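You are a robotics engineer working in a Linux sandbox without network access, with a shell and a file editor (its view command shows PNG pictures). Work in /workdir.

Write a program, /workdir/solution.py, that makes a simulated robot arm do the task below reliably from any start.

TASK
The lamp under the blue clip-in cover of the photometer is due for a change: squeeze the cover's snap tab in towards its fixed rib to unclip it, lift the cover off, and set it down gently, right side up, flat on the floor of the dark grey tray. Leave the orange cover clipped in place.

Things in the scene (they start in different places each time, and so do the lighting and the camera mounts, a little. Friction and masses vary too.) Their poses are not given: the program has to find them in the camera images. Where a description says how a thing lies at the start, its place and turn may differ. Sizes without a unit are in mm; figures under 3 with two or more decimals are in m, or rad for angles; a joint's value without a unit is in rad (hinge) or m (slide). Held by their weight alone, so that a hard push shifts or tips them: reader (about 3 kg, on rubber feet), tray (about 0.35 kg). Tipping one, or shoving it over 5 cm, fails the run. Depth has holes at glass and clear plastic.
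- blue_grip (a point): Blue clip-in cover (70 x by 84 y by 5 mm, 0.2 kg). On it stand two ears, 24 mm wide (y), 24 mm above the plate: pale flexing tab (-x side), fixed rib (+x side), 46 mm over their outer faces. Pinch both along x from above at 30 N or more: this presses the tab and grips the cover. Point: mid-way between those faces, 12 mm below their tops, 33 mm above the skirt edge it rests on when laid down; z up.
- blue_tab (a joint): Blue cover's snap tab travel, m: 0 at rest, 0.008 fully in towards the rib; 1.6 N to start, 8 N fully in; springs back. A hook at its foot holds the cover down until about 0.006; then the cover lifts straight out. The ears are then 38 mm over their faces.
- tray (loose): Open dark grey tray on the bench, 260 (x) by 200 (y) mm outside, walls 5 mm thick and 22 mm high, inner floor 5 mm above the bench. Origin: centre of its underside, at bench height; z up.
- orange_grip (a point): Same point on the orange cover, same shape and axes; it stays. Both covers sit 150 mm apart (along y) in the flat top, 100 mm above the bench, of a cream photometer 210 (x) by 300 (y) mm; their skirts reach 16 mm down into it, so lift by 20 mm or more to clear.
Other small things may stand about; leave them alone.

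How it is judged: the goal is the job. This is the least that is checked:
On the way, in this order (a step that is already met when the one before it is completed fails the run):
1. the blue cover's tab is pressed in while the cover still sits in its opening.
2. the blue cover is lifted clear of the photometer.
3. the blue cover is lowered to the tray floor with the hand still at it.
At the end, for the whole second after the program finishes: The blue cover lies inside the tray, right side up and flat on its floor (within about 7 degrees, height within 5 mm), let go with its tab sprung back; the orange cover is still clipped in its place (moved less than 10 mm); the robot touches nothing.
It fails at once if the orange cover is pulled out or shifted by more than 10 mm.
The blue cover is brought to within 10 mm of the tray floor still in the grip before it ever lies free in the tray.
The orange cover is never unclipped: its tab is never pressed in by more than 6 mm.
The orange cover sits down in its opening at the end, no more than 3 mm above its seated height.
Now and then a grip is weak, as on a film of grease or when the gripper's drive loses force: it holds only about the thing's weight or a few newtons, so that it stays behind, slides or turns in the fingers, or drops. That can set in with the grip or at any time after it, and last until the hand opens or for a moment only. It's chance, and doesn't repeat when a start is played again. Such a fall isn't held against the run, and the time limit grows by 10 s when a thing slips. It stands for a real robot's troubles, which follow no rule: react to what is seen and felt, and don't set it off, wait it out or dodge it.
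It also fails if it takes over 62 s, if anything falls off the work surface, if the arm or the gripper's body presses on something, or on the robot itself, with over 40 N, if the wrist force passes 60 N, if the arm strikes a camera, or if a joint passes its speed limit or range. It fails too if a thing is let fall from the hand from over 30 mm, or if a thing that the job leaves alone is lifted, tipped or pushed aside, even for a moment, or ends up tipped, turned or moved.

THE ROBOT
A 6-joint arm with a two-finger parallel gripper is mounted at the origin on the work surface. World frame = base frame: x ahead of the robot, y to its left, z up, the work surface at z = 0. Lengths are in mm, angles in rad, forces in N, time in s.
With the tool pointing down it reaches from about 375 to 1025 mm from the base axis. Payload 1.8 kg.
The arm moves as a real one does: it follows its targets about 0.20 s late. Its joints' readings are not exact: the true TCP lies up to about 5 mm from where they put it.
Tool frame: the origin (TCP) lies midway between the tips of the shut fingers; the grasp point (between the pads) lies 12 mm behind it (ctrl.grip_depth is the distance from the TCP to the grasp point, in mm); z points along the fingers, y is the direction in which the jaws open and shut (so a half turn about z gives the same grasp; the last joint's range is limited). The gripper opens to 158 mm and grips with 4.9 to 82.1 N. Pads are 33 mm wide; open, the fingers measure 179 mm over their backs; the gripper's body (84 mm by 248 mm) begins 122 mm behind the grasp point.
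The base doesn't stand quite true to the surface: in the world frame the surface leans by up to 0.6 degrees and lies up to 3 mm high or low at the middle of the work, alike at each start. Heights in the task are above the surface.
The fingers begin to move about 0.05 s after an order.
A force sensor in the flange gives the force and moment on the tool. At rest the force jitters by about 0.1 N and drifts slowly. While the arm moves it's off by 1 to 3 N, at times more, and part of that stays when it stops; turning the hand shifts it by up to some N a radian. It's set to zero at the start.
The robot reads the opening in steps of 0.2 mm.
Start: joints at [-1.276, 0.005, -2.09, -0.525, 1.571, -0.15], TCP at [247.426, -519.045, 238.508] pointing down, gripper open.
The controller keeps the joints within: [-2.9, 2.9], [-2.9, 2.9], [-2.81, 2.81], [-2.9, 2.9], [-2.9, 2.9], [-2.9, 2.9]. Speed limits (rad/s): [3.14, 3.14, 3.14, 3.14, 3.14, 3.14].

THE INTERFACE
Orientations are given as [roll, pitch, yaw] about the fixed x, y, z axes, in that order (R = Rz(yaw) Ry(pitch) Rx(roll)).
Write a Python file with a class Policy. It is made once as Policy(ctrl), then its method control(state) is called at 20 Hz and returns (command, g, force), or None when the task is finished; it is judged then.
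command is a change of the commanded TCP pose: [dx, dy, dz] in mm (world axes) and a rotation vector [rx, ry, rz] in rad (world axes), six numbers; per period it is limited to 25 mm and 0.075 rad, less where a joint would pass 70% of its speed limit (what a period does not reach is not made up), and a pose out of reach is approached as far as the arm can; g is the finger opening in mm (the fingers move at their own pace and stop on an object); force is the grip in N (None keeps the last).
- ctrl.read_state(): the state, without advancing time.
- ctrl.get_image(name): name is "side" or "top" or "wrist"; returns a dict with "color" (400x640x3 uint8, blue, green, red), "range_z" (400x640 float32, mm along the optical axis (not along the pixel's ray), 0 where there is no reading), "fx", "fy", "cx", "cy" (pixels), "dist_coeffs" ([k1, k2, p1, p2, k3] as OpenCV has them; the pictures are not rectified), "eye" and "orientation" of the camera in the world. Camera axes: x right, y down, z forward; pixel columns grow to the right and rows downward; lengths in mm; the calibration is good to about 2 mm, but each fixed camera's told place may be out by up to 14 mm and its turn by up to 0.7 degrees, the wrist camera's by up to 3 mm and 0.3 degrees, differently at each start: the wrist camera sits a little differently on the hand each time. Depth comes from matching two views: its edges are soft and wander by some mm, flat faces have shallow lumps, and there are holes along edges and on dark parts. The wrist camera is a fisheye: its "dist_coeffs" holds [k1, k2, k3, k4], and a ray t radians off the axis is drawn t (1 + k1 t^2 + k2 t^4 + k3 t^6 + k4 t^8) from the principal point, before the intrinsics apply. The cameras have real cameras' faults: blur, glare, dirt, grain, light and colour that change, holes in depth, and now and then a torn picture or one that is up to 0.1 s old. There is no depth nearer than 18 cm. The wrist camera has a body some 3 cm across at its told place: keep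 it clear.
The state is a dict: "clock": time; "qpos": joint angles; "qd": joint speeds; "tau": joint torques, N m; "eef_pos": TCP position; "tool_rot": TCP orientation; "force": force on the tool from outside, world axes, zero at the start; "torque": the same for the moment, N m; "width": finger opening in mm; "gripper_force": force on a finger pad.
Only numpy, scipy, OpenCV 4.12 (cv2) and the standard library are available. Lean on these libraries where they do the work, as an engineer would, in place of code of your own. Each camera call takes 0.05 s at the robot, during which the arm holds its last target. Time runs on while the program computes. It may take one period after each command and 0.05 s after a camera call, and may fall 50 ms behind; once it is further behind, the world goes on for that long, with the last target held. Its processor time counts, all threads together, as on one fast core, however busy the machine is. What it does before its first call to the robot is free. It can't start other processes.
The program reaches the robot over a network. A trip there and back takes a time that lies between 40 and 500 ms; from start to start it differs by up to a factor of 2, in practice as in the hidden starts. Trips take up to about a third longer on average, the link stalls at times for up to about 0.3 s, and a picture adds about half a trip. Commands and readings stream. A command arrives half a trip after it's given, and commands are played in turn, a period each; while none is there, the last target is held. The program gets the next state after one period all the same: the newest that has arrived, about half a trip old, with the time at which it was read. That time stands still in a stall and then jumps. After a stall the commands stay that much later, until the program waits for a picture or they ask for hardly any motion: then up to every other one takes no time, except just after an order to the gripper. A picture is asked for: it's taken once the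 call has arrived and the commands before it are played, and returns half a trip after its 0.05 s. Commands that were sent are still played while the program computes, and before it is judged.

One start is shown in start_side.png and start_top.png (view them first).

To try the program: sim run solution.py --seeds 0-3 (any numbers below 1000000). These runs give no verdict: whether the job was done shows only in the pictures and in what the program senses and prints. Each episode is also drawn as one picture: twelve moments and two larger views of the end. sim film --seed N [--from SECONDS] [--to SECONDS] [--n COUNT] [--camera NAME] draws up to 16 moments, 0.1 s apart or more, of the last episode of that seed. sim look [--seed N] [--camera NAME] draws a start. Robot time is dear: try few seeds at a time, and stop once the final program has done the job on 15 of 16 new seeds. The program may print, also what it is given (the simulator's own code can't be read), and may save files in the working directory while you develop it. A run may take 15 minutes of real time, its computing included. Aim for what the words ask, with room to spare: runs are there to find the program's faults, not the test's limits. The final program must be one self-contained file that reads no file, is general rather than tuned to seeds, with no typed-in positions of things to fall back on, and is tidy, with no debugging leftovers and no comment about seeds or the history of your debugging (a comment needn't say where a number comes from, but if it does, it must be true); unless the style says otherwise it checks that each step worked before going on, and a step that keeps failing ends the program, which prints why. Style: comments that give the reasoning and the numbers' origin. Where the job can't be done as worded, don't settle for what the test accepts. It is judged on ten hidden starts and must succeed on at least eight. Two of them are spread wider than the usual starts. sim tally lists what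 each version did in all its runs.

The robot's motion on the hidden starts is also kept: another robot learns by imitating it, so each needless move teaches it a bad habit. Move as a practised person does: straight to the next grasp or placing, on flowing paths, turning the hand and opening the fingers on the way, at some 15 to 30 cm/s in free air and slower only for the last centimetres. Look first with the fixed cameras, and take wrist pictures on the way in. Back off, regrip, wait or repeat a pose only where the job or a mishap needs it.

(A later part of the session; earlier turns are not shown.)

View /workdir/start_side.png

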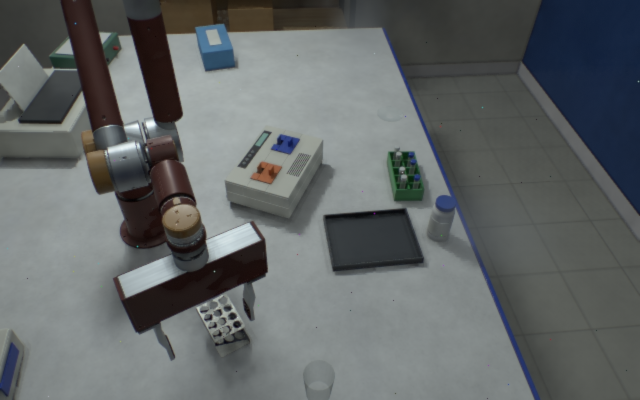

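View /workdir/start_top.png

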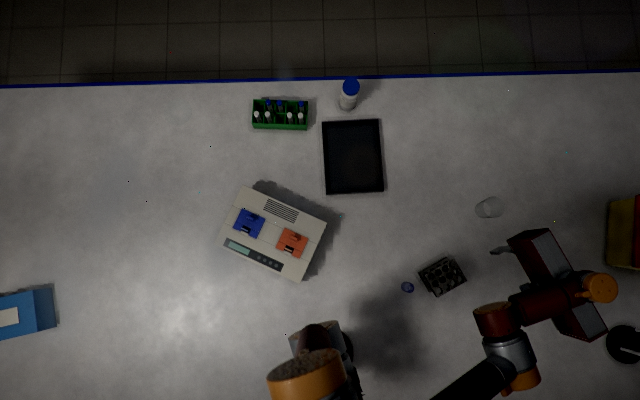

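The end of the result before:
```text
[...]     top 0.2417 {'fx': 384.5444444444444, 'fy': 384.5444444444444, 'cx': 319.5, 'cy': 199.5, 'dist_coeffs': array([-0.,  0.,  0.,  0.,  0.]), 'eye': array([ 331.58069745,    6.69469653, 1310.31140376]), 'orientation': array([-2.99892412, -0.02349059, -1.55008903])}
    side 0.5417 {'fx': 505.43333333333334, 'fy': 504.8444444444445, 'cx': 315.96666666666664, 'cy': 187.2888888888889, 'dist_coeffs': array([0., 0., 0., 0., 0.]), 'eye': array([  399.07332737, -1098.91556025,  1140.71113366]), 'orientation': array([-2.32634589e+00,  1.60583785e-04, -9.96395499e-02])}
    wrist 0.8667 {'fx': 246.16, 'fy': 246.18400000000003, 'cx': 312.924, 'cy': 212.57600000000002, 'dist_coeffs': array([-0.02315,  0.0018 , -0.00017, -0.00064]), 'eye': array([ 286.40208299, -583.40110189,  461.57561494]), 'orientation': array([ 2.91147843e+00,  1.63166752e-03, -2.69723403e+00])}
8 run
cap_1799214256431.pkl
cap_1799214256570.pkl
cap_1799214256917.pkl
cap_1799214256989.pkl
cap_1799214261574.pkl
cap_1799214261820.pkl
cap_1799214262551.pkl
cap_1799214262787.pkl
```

```bash
cd /workdir; cat > u.py <<'E'
import pickle,glob,numpy as np,cv2
from scipy.spatial.transform import Rotation as Ro
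def R(e): return Ro.from_euler('xyz',e).as_matrix()
def cloud(im):
    v,u=np.mgrid[:400,:640]
    x=(u-im['cx'])/im['fx'];y=(v-im['cy'])/im['fy']
    z=im['range_z']
    P=np.stack([x*z,y*z,z],-1)@R(im['orientation']).T+im['eye']
    P[z==0]=np.nan
    return P
def hv(z,lo=-20,hi=140):
    o=cv2.applyColorMap(np.clip((np.nan_to_num(z)-lo)/(hi-lo)*255,0,255).astype(np.uint8),cv2.COLORMAP_TURBO);o[np.isnan(z)]=0;return o
E
python3 -c "
from u import *
rows=[]
for f in sorted(glob.glob('d/cap*'))[::2]:
    d=pickle.load(open(f,'rb'))
    r=[]
    for n,sl in (('top',np.s_[60:300,170:490]),('side',np.s_[80:320,160:480])):
        im=d[n];r+=[im['color'][sl],hv(cloud(im)[...,2])[sl]]
    rows.append(np.hstack(r))
cv2.imwrite('m.png',cv2.resize(np.vstack(rows),None,fx=1.5,fy=1.5))
Rt=R(d['st']['tool_rot']);print(Rt.T@(d['wrist']['eye']-d['st']['eef_pos']));print(Rt.T@R(d['wrist']['orientation']));print(Rt)
"
```

View /workdir/m.png

```text
[  74.66189179   -7.41167227 -228.21821485]
[[-5.90925703e-04 -9.76240527e-01 -2.16688913e-01]
 [ 9.99999774e-01 -6.46621836e-04  1.86132607e-04]
 [-3.21825977e-04 -2.16688754e-01  9.76240688e-01]]
[[ 0.43039603 -0.90263425 -0.00326713]
 [-0.90256456 -0.43040401  0.01138412]
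 [-0.01168188 -0.00195088 -0.99992986]]
```

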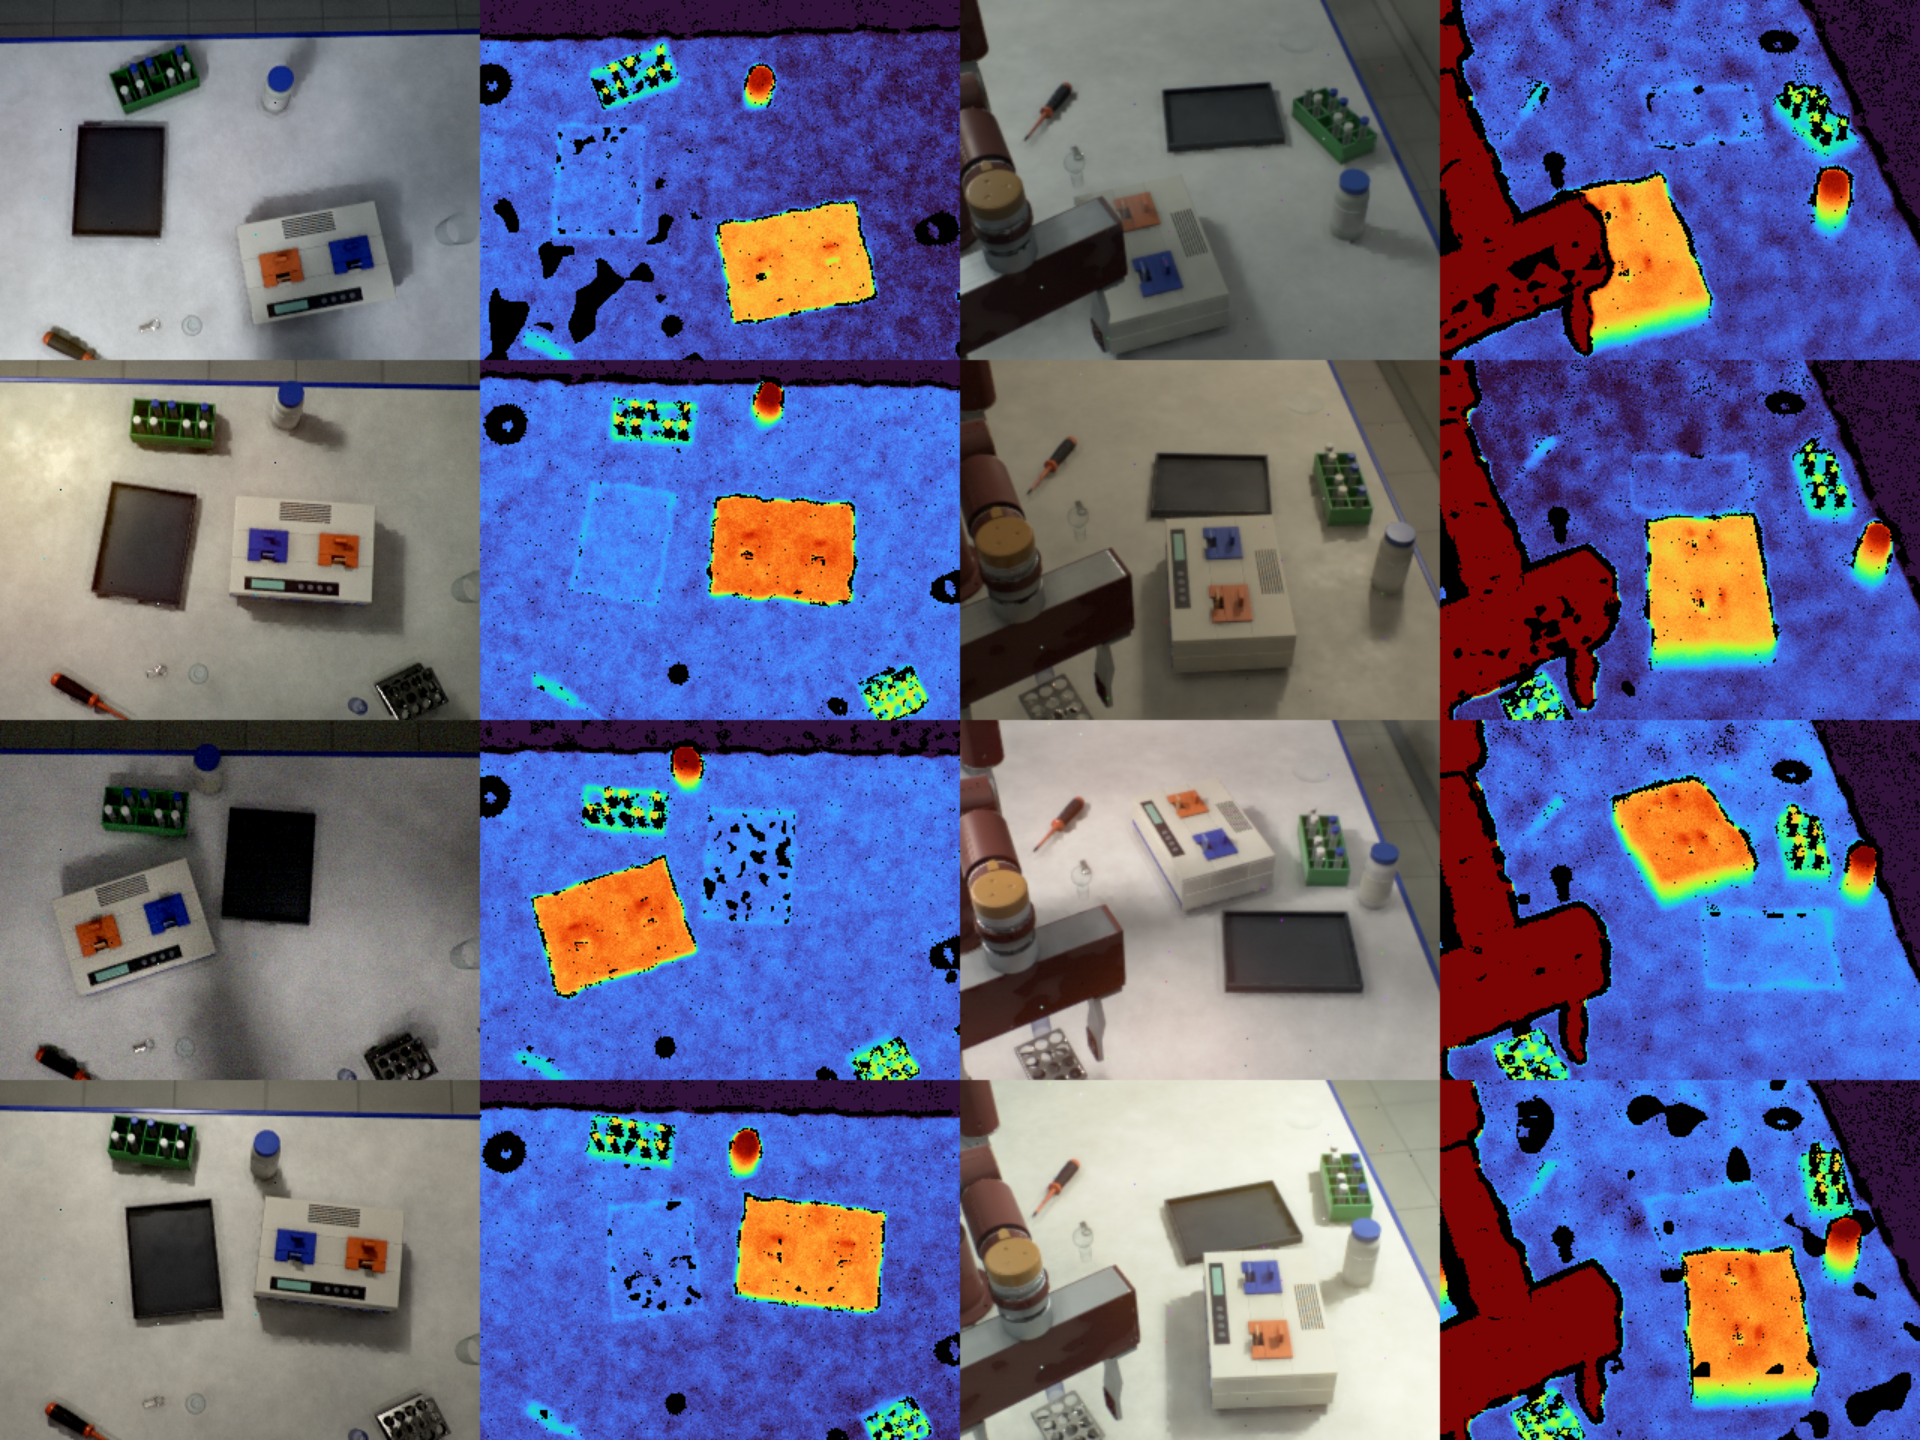

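```bash
cd /workdir; cat > per.py <<'E'
import cv2
import numpy as np
from scipy.spatial.transform import Rotation
cv2.setNumThreads(1)
READER_SIZE=(210.,300.); READER_TOP=100.; PLATE=(70.,84.); PLATE_TOP=105.
TRAY_SIZE=(260.,200.); TRAY_RIM=22.

def rot_z(a):
    return Rotation.from_rotvec([0,0,a]).as_matrix()

class View:
    def __init__(self, image, fisheye):
        self.color=image['color']; self.depth=image['range_z']; self.fisheye=fisheye
        self.K=np.array([[image['fx'],0,image['cx']],[0,image['fy'],image['cy']],[0,0,1.]])
        self.dist=np.asarray(image['dist_coeffs'],float)
        self.eye=np.array(image['eye'],float)
        self.R=Rotation.from_euler('xyz',image['orientation']).as_matrix()
    def project(self, pts):
        c=(pts-self.eye)@self.R
        x,y=c[...,0]/c[...,2],c[...,1]/c[...,2]
        k=self.dist
        if self.fisheye:
            r=np.hypot(x,y)+1e-9; t=np.arctan(r); t2=t*t
            s=t*(1+t2*(k[0]+t2*(k[1]+t2*(k[2]+t2*k[3]))))/r
            x,y=x*s,y*s
        else:
            r2=x*x+y*y; s=1+r2*(k[0]+r2*(k[1]+r2*k[4]))
            x,y=x*s+2*k[2]*x*y+k[3]*(r2+2*x*x), y*s+k[2]*(r2+2*y*y)+2*k[3]*x*y
        return np.stack([x*self.K[0,0]+self.K[0,2],y*self.K[1,1]+self.K[1,2]],-1)
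    def rays(self, px):
        p=np.ascontiguousarray(px,np.float64).reshape(-1,1,2)
        n=(cv2.fisheye.undistortPoints if self.fisheye else cv2.undistortPoints)(p,self.K,self.dist).reshape(-1,2)
        return np.column_stack([n,np.ones(len(n))])@self.R.T
    def points(self, mask):
        v,u=np.nonzero(mask&(self.depth>0))
        return self.eye+self.rays(np.column_stack([u,v]))*self.depth[v,u,None]
    def sample(self, img, pts):
        uv=self.project(pts).astype(np.float32)
        return cv2.remap(img,uv,None,cv2.INTER_LINEAR,borderMode=cv2.BORDER_REPLICATE)
E
cat > ex1.py <<'E'
import pickle,time,numpy as np,cv2
exec(open('/workdir/per.py').read())
def coarse(im):
    v=View(im,False)
    c=v.color.astype(np.float32)+8
    b=(c[...,0]/np.maximum(c[...,1],c[...,2])>1.5)
    o=(c[...,2]/c[...,0]>1.8)&(c[...,2]/c[...,1]>1.3)
    m=np.zeros(b.shape,bool);m[::2,::2]=1
    P=v.points(m); P=P[(abs(P[:,2]-100)<18)&(P[:,0]>300)&(abs(P[:,1])<550)]
    g=np.zeros((300,300),np.uint8); g[(P[:,0]/8).astype(int),(P[:,1]/8+150).astype(int)]=1
    g=cv2.morphologyEx(cv2.morphologyEx(g,cv2.MORPH_CLOSE,np.ones((2,2))),cv2.MORPH_OPEN,np.ones((9,9)))
    i,j=np.nonzero(g);C=np.array([i.mean()*8,(j.mean()-150)*8])
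    out=[]
    for m in(b,o):
        P=v.points(m);P=P[(np.linalg.norm(P[:,:2]-C,axis=1)<150)&(P[:,2]>80)];out.append(P.mean(0))
    d=out[0]-out[1];d*=np.sign(d[1])
    return out[0],np.arctan2(d[1],d[0])-np.pi/2
class Policy:
    def __init__(s,c):
        s.c=c;s.gen=s.run();s.log=[];s.ims=[];s.g=158
    def control(s,st):
        s.st=st
        r=next(s.gen,None)
        s.log.append((st,s.p.copy()))
        if r is None: pickle.dump((s.log,s.ims),open('/workdir/d/ex_%d.pkl'%(time.time()*1000),'wb'))
        return r
    def go(s,p,R,T,g):
        p0,R0=s.p.copy(),s.R;rv=(R*R0.inv()).as_rotvec();n=int(T*20);l=0
        for k in range(1,n+1):
            t=k/n;a=t*t*(3-2*t);d=a-l;l=a
            s.p=p0+a*(p-p0)
            yield (np.r_[d*(p-p0),d*rv],g,40)
        s.R=R
    def wait(s,n,g):
        for _ in range(n): yield (np.zeros(6),g,40)
    def pic(s,n):
        im=s.c.get_image(n);s.ims.append((n,im,s.c.read_state()));return im
    def run(s):
        s.p=s.st['eef_pos'].copy();s.R=Rotation.from_euler('xyz',s.st['tool_rot'])
        b,yaw=coarse(s.pic('top'));print(b,yaw)
        R=Rotation.from_euler('xyz',[np.pi,0,yaw-np.pi/2])
        yield from s.go(np.r_[b[:2],210],R,3,70)
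        s.pic('wrist')
        yield from s.wait(10,70)
        s.pic('wrist');print(s.st['eef_pos']-s.p,s.st['qpos'],s.st['tool_rot'],s.st['width'])
        yield from s.go(np.r_[b[:2],160],R,.7,70)
        yield from s.wait(10,70)
        s.pic('wrist');s.pic('top');s.pic('side')
E
sed -i "s#^exec(open.*#$(echo '#PER')#" ex1.py 2>/dev/null; python3 - <<'E'
s=open('/workdir/ex1.py').read().split('\n')
s[1]=open('/workdir/per.py').read()
open('/workdir/ex1.py','w').write('\n'.join(s))
E
sim run ex1.py --seeds 1-3
```

```text
seed 1: ran (7.58 s)
  peaks (forces smoothed over 0.04 s; joint_speed as a share of its limit): {'wrist_N': 1.18, 'joint_speed': 0.14}
  printed:
    [ 389.48119711 -240.3207432    94.0658736 ] 0.10445072591739146
    [ 0.53403968 -2.56075229  4.27206617] [-0.73950462 -0.24364384 -2.3736901  -0.56668472  1.56152106  0.72714422] [ 3.13960562 -0.01171994 -1.46667167] 69.93599999999999
seed 2: ran (7.93 s)
  peaks (forces smoothed over 0.04 s; joint_speed as a share of its limit): {'wrist_N': 1.36, 'joint_speed': 0.31}
  printed:
    [522.10949337 127.50092701 116.04955698] 0.08122623517144723
    [ 0.49846394 -2.64830932  4.23250097] [ 0.0800593  -0.04393947 -2.20511952 -0.5883573   1.55909494  1.57008304] [ 3.13955776 -0.01169992 -1.48999998] 69.93599999999999
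seed 3: ran (7.97 s)
  peaks (forces smoothed over 0.04 s; joint_speed as a share of its limit): {'wrist_N': 1.34, 'joint_speed': 0.27}
  printed:
    [545.51020093 -75.71912914 107.08909166] -0.19093469162303323
    [ 0.45424538 -2.58257296  4.22376159] [-0.29281232 -0.01184668 -2.17484864 -0.5913141   1.55897641  1.4692991 ] [ 3.13950795 -0.01166874 -1.76209399] 69.93599999999999
seed 1 drawn, picture: /workdir/pics/film_11_1.png
seed 2 drawn, picture: /workdir/pics/film_11_2.png
seed 3 drawn, picture: /workdir/pics/film_11_3.png
3 run
```

```bash
cd /workdir; python3 -c "
from u import *
np.set_printoptions(precision=3,suppress=True,linewidth=200)
rows=[]
for f in sorted(glob.glob('d/ex*')):
    log,ims=pickle.load(open(f,'rb'))
    rows.append(np.hstack([i[1]['color'] for i in ims[1:4]]))
for st,p in log[:12]+log[12::3]: print(round(st['clock'],3),st['eef_pos'],p,st['tool_rot'],st['force'],round(st['width'],1))
for n,im,st in ims: print(n,st['clock'],st['eef_pos'],im['eye'])
cv2.imwrite('m.png',np.vstack(rows))
im=ims[3][1];z=im['range_z']
a=cv2.resize(im['color'][140:340,170:470],None,fx=4,fy=4,interpolation=cv2.INTER_CUBIC)
z=cloud(im)[...,2]
b=cv2.resize(hv(z,70,140)[140:340,170:470],None,fx=4,fy=4)
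cv2.imwrite('m2.png',np.vstack([a,b]))
"
```

View /workdir/m.png

View /workdir/m2.png

```text
0.0 [ 246.834 -516.599  234.238] [ 247.06  -516.068  234.218] [-3.14   0.012 -1.126] [0. 0. 0.] 157.9
0.308 [ 246.822 -516.697  234.328] [ 247.731 -514.5    234.159] [-3.14   0.012 -1.126] [-0.092 -0.302 -0.583] 157.9
0.367 [ 246.747 -516.741  234.328] [ 248.829 -511.929  234.062] [-3.14   0.012 -1.126] [-0.416 -0.615 -0.341] 157.9
0.408 [ 246.787 -516.73   234.333] [ 250.341 -508.393  233.929] [-3.14   0.012 -1.126] [-0.189 -0.392 -0.4  ] 157.9
0.458 [ 246.823 -516.712  234.338] [ 252.25  -503.926  233.761] [-3.14   0.012 -1.126] [ 0.075 -0.357 -0.388] 157.9
0.508 [ 246.777 -516.736  234.341] [ 254.541 -498.564  233.559] [-3.14   0.012 -1.126] [-0.176 -0.565 -0.084] 154.5
0.558 [ 246.786 -516.732  234.341] [ 257.2   -492.344  233.325] [-3.14   0.012 -1.126] [-0.025 -0.588 -0.265] 143.6
0.608 [ 246.812 -516.701  234.336] [ 260.21  -485.301  233.06 ] [-3.14   0.012 -1.126] [ 0.138 -0.636 -0.588] 130.1
0.633 [ 246.77  -516.637  234.436] [ 263.557 -477.47   232.765] [-3.14   0.011 -1.127] [ 0.54  -0.094 -0.892] 123.0
0.708 [ 247.242 -516.316  236.371] [ 267.224 -468.888  232.442] [-3.141  0.008 -1.131] [-0.17  -0.597  0.09 ] 100.8
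0.758 [ 248.759 -515.183  238.071] [ 271.198 -459.59   232.092] [-3.141  0.003 -1.132] [-0.246 -1.594  0.667] 85.9
0.817 [ 250.444 -511.59   238.522] [ 275.462 -449.613  231.717] [ 3.142  0.001 -1.134] [-0.073 -1.211  0.891] 74.6
0.842 [ 251.225 -509.445  238.322] [ 280.002 -438.991  231.317] [-3.142  0.001 -1.135] [-0.544 -1.194  0.301] 72.8
1.008 [ 259.404 -490.419  237.455] [ 295.119 -403.619  229.986] [ 3.142  0.001 -1.144] [-0.502 -1.065  0.453] 70.1
1.15 [ 269.615 -467.849  237.029] [ 312.163 -363.739  228.485] [ 3.141 -0.001 -1.156] [-0.63  -1.495  0.818] 69.9
1.317 [ 284.572 -434.906  236.486] [ 330.721 -320.316  226.851] [ 3.142 -0.004 -1.174] [-0.918 -2.335 -0.505] 69.9
1.467 [ 300.858 -400.328  236.295] [ 350.381 -274.316  225.12 ] [-3.141 -0.009 -1.194] [ 0.034 -0.822 -1.428] 69.9
1.617 [ 319.085 -361.083  235.842] [ 370.728 -226.706  223.329] [-3.139 -0.013 -1.217] [-0.003 -0.558 -0.956] 69.9
1.75 [ 335.993 -322.244  234.329] [ 391.351 -178.453  221.513] [-3.138 -0.013 -1.239] [-0.382 -2.242 -0.748] 69.9
1.9 [ 355.917 -276.54   232.754] [ 411.836 -130.521  219.709] [-3.136 -0.014 -1.265] [-0.919 -1.015  1.442] 69.9
2.058 [ 377.577 -226.53   230.915] [431.771 -83.877 217.954] [-3.135 -0.015 -1.293] [ 0.016 -1.547 -1.212] 69.9
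2.2 [ 396.737 -180.979  228.996] [450.742 -39.488 216.284] [-3.135 -0.013 -1.318] [-0.788 -0.019 -0.87 ] 69.9
2.358 [ 416.455 -129.569  227.589] [468.336   1.681 214.735] [-3.135 -0.011 -1.346] [ 0.436 -0.311  1.156] 69.9
2.517 [433.254 -79.757 222.067] [484.142  38.663 213.343] [-3.141 -0.007 -1.373] [-0.632 -0.653 -0.408] 69.9
2.65 [450.194 -41.334 221.532] [497.745  70.492 212.145] [-3.14  -0.008 -1.395] [-0.457 -0.161 -0.482] 69.9
2.817 [468.772   3.542 219.806] [508.733  96.202 211.178] [-3.141 -0.008 -1.42 ] [-1.925 -1.406 -1.198] 69.9
2.958 [482.959  37.647 218.562] [516.693 114.828 210.477] [-3.141 -0.008 -1.439] [-0.794 -0.986 -0.073] 69.9
3.1 [495.168  67.201 217.387] [521.212 125.402 210.079] [ 3.141 -0.008 -1.455] [ 0.045 -0.236 -0.534] 69.9
3.258 [506.082  93.796 216.254] [522.109 127.501 210.   ] [ 3.141 -0.009 -1.47 ] [-0.843 -1.073 -0.707] 69.9
3.742 [521.632 123.99  214.23 ] [522.109 127.501 210.   ] [ 3.139 -0.011 -1.489] [-0.671 -1.122 -0.073] 69.9
3.883 [522.297 124.561 214.203] [522.109 127.501 210.   ] [ 3.139 -0.012 -1.49 ] [-0.847 -0.819  0.578] 69.9
4.042 [522.556 124.8   214.22 ] [522.109 127.501 210.   ] [ 3.14  -0.012 -1.49 ] [-0.567 -1.136  0.436] 69.9
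4.492 [522.691 125.038 214.262] [522.109 127.501 204.096] [ 3.14  -0.012 -1.49 ] [-0.109 -0.79   0.858] 69.9
4.65 [522.722 125.06  214.266] [522.109 127.501 190.321] [ 3.14  -0.012 -1.49 ] [-0.044 -1.159  0.736] 69.9
4.775 [523.971 125.215 214.144] [522.109 127.501 174.577] [-3.141 -0.012 -1.49 ] [ 0.355 -1.017 -0.064] 69.9
4.925 [526.752 125.407 209.509] [522.109 127.501 162.77 ] [-3.135 -0.012 -1.49 ] [-0.719 -1.209  1.344] 69.9
5.092 [523.553 125.187 191.538] [522.109 127.501 160.   ] [ 3.14  -0.012 -1.49 ] [-0.166 -1.292 -1.099] 69.9
5.25 [522.913 125.145 177.047] [522.109 127.501 160.   ] [ 3.139 -0.012 -1.49 ] [-0.281 -0.498 -0.268] 69.9
5.392 [522.514 125.062 168.414] [522.109 127.501 160.   ] [ 3.138 -0.012 -1.49 ] [-1.197 -0.306 -0.616] 69.9
5.542 [522.995 125.109 165.748] [522.109 127.501 160.   ] [ 3.14  -0.012 -1.49 ] [-1.184 -0.75   0.16 ] 69.9
top 0.2583 [ 246.794 -516.703  234.309] [ 314.514   17.241 1323.039]
wrist 3.5917 [519.994 121.773 214.726] [530.085  44.105 444.125]
wrist 4.3917 [522.68  125.022 214.251] [536.39   53.924 443.184]
wrist 5.9333 [522.857 125.089 164.54 ] [536.521  54.038 393.719]
top 6.2417 [522.735 125.079 164.324] [ 314.514   17.241 1323.039]
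side 6.55 [522.709 125.081 164.28 ] [  386.52  -1074.972  1135.8  ]
```

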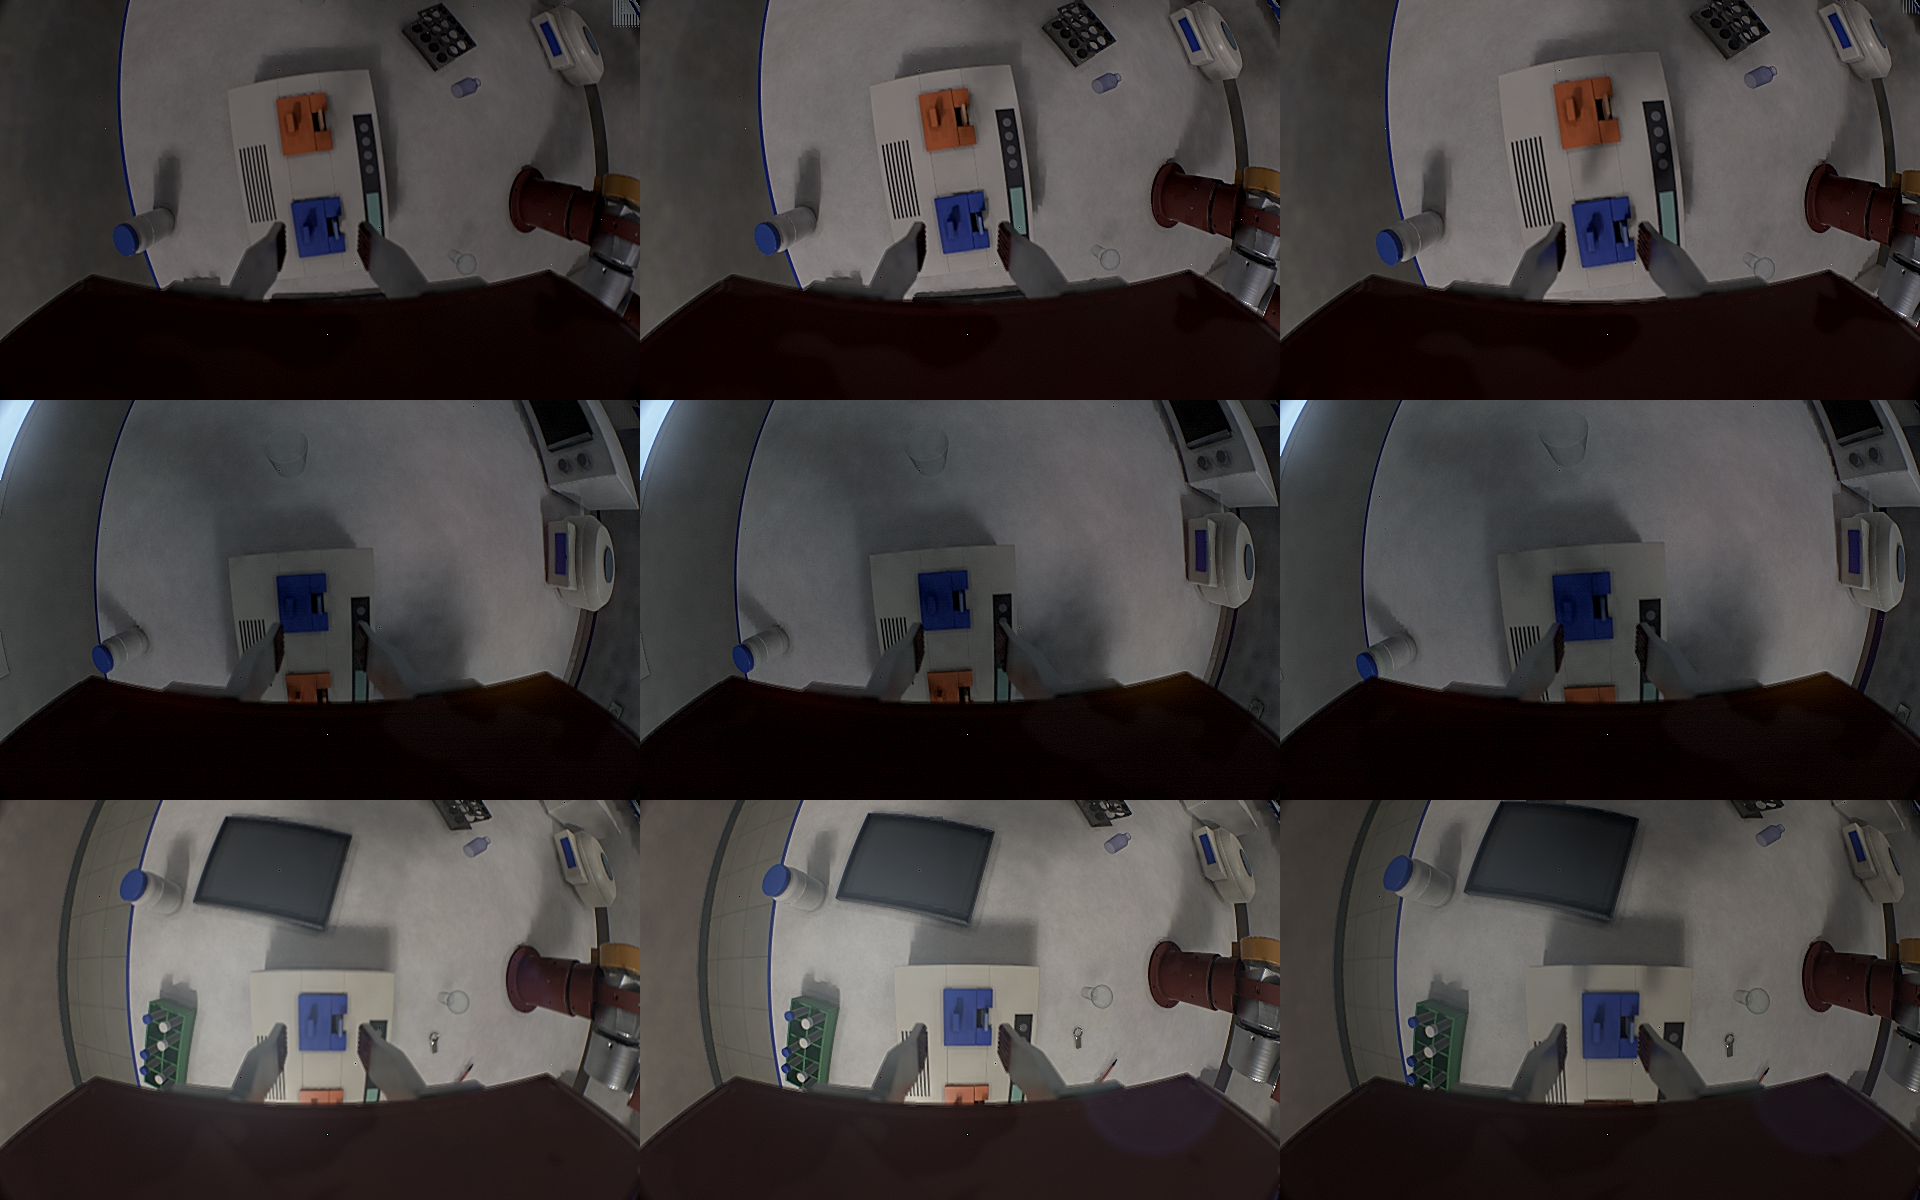

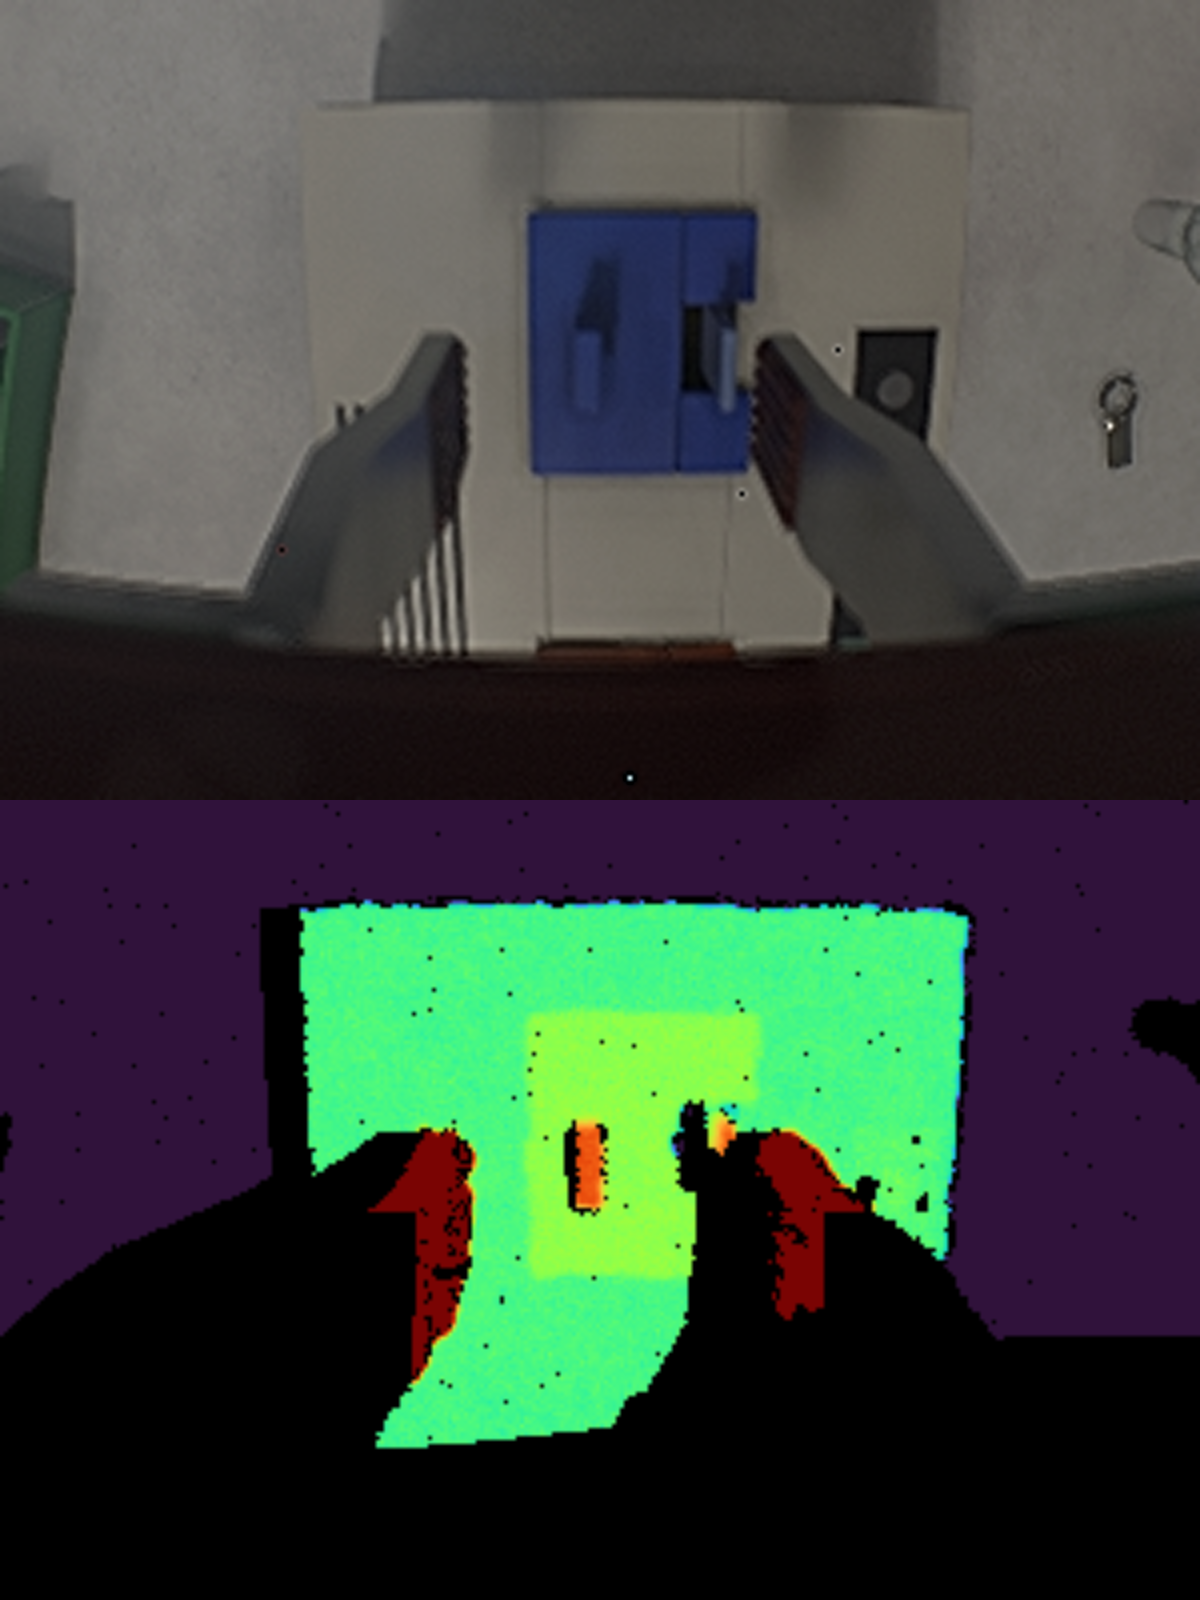

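```bash
cd /workdir; cat > a1.py <<'E'
from u import *
from per import *
np.set_printoptions(precision=3,suppress=True,linewidth=200)
rows=[];rows2=[]
for f in sorted(glob.glob('d/ex*')):
    log,ims=pickle.load(open(f,'rb'))
    r=[]
    for n,im,st in ims[1:4]:
        v=View(im,True);c=v.color.astype(np.float32)+8
        b=(c[...,0]/np.maximum(c[...,1],c[...,2])>1.3)
        P=v.points(b);P=P[(np.linalg.norm(P[:,:2]-st['eef_pos'][:2],axis=1)<80)&(abs(P[:,2]-105)<10)]
        z=np.median(P[:,2]);C=P.mean(0)
        A=v.points(np.ones(b.shape,bool));
        out=[]
        for z0,rad in((z-5,200),(z-105,450)):
            Q=A[(abs(A[:,2]-z0)<(3 if rad==200 else 8))&(np.linalg.norm(A[:,:2]-C[:2],axis=1)<rad)]
            for _ in range(3):
                M=np.c_[Q[:,:2]-C[:2],np.ones(len(Q))];k=np.linalg.lstsq(M,Q[:,2],rcond=None)[0];e=M@k-Q[:,2];Q=Q[abs(e)<2.5*e.std()]
            out+=[k*[1000,1000,1],round(e.std(),2)]
        gy,gx=np.mgrid[-70:70:.25,-70:70:.25]
        G=np.stack([C[0]+gx,C[1]+gy,z+0*gx],-1)
        m=v.sample(c[...,0]/np.maximum(c[...,1],c[...,2]),G)
        th=(np.median(m[m>1.3])+1)/2
        m=(m>th).astype(np.uint8);m=cv2.morphologyEx(m,cv2.MORPH_OPEN,np.ones((9,9)))
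        rc=cv2.minAreaRect(cv2.findNonZero(m));a=np.radians((rc[2]+45)%90-45)
        C=np.r_[C[:2]+np.array(rc[0])/4-70,z]
        print(C,np.array(rc[1])/4,a,out)
        G=np.stack([gx,gy,0*gx],-1)@rot_z(a).T+C
        o=cv2.convertScaleAbs(v.sample(v.color,G+[0,0,24]),alpha=2)
        for x in range(-40,41,10): cv2.line(o,(280+4*x,0),(280+4*x,200 if x else 560),(0,255,255),1)
        r.append(o)
        L=(A-C)@rot_z(a);E=L[(abs(L[:,2]-24)<3)&(abs(L[:,0])<45)&(abs(L[:,1])<20)]
        for s in(E[E[:,0]>0],E[E[:,0]<0]):
            if len(s):print('   ear',len(s),np.percentile(s,[2,50,98],axis=0).T.ravel())
        Rt=R(st['tool_rot'])
    T=(A-st['eef_pos'])@Rt
    F=T[(T[:,2]<10)&(T[:,2]>-40)&(abs(T[:,0])<40)&(abs(T[:,1])<70)]
    o=np.zeros((560,1120,3),np.uint8)
    for p in F:
        cv2.circle(o,(int(280+p[1]*4),int(280+p[2]*4)),1,(255,255,255));cv2.circle(o,(int(840+p[0]*4),int(280+p[2]*4)),1,(255,255,0) if p[1]>0 else (0,255,255))
    for x in(140,280,420,840):cv2.line(o,(x,0),(x,560),(0,0,255))
    cv2.line(o,(0,280),(1120,280),(0,0,255))
    rows.append(np.hstack(r[2:]+[o]))
cv2.imwrite('m.png',np.vstack(rows))
E
python3 a1.py
```

View /workdir/m.png

```text
[542.447 -63.553 104.35 ] [84.47  68.892] -0.04079376894561575 [array([ 1.969,  8.313, 99.631]), np.float64(0.89), array([ 5.125,  8.017, -1.149]), np.float64(0.95)]
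   ear 87 [13.23  17.265 27.369 -9.063  0.933 10.916 21.338 23.586 25.288]
   ear 44 [-24.874 -22.87  -20.961  -9.369   0.828  11.561  21.373  23.442  24.991]
[542.677 -63.067 104.282] [84.13  69.051] -0.04313881544348503 [array([ 1.525,  8.63 , 99.644]), np.float64(0.89), array([ 5.053,  7.944, -1.18 ]), np.float64(0.95)]
   ear 76 [13.383 16.812 20.419 -9.653 -0.055 10.287 21.311 23.789 25.888]
   ear 40 [-24.956 -22.536 -20.877  -9.366   0.127   9.961  21.412  23.459  25.32 ]
[561.899 -64.21  104.284] [ 84.439 107.707] -0.04107286822785606 [array([ 2.011,  9.015, 99.657]), np.float64(0.83), array([ 5.006,  7.937, -1.189]), np.float64(0.87)]
   ear 14 [  0.075   0.559  26.637 -10.175  -1.493   6.698  21.57   23.677  25.488]
   ear 155 [-44.106  -4.464  -0.19  -10.54   -0.489  11.202  21.292  23.629  25.397]
[ 411.691 -258.128  102.104] [68.705 82.694] 0.16820676912227467 [array([ 2.744,  8.597, 97.202]), np.float64(0.82), array([ 4.127,  8.947, -3.34 ]), np.float64(0.95)]
   ear 78 [ 13.51   16.649  20.338 -10.85   -2.084   8.069  21.682  23.633  25.127]
   ear 36 [-24.901 -23.056 -21.571  -9.892   0.473   9.02   21.181  22.905  25.06 ]
[ 411.835 -258.243  102.118] [69.305 82.875] 0.1658823288333399 [array([ 2.83 ,  8.359, 97.188]), np.float64(0.81), array([ 4.2  ,  8.95 , -3.327]), np.float64(0.95)]
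   ear 76 [ 13.34   16.353  19.663 -10.092  -0.84    9.33   21.385  23.474  25.152]
   ear 31 [-24.726 -22.91  -21.509  -8.871   1.374   8.206  21.226  23.405  25.434]
[ 411.721 -258.3    101.986] [68.815 82.676] 0.1691012250638914 [array([ 3.01 ,  9.279, 97.124]), np.float64(0.74), array([ 4.202,  8.95 , -3.408]), np.float64(0.86)]
   ear 136 [ 12.64   16.319  25.597 -11.04    0.187  10.089  21.324  23.641  25.212]
   ear 58 [-24.52  -23.099 -21.371 -11.667  -1.275  10.714  21.363  23.441  25.122]
[508.433 130.048 103.22 ] [68.715 84.272] 0.0900337199989042 [array([-1.093,  7.128, 98.283]), np.float64(0.81), array([ 1.679,  0.151, -2.455]), np.float64(1.98)]
   ear 70 [ 14.851  17.553  20.287 -10.081   0.358  11.085  21.582  23.288  24.584]
   ear 34 [-24.26  -22.73  -21.335  -8.303   0.949  11.968  21.208  22.793  25.267]
[508.489 130.773 103.081] [68.963 83.507] 0.08490179193356469 [array([-1.107,  7.212, 98.321]), np.float64(0.82), array([ 1.482, -0.197, -2.468]), np.float64(1.99)]
   ear 70 [ 15.521  18.179  20.838 -11.673  -2.285   8.811  21.367  23.266  25.612]
   ear 17 [-23.446 -21.886 -21.001  -9.598  -1.601   3.526  21.183  22.576  23.99 ]
[508.467 130.457 103.199] [69.634 83.689] 0.08314123439356215 [array([-0.734,  6.861, 98.319]), np.float64(0.75), array([ 1.427, -2.58 , -2.643]), np.float64(1.91)]
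   ear 100 [ 14.537  16.866  20.233 -11.128  -1.265   9.303  21.305  23.695  24.852]
   ear 8 [-38.634 -22.432 -21.81  -10.463  -8.893  -6.408  21.422  22.168  24.83 ]
```

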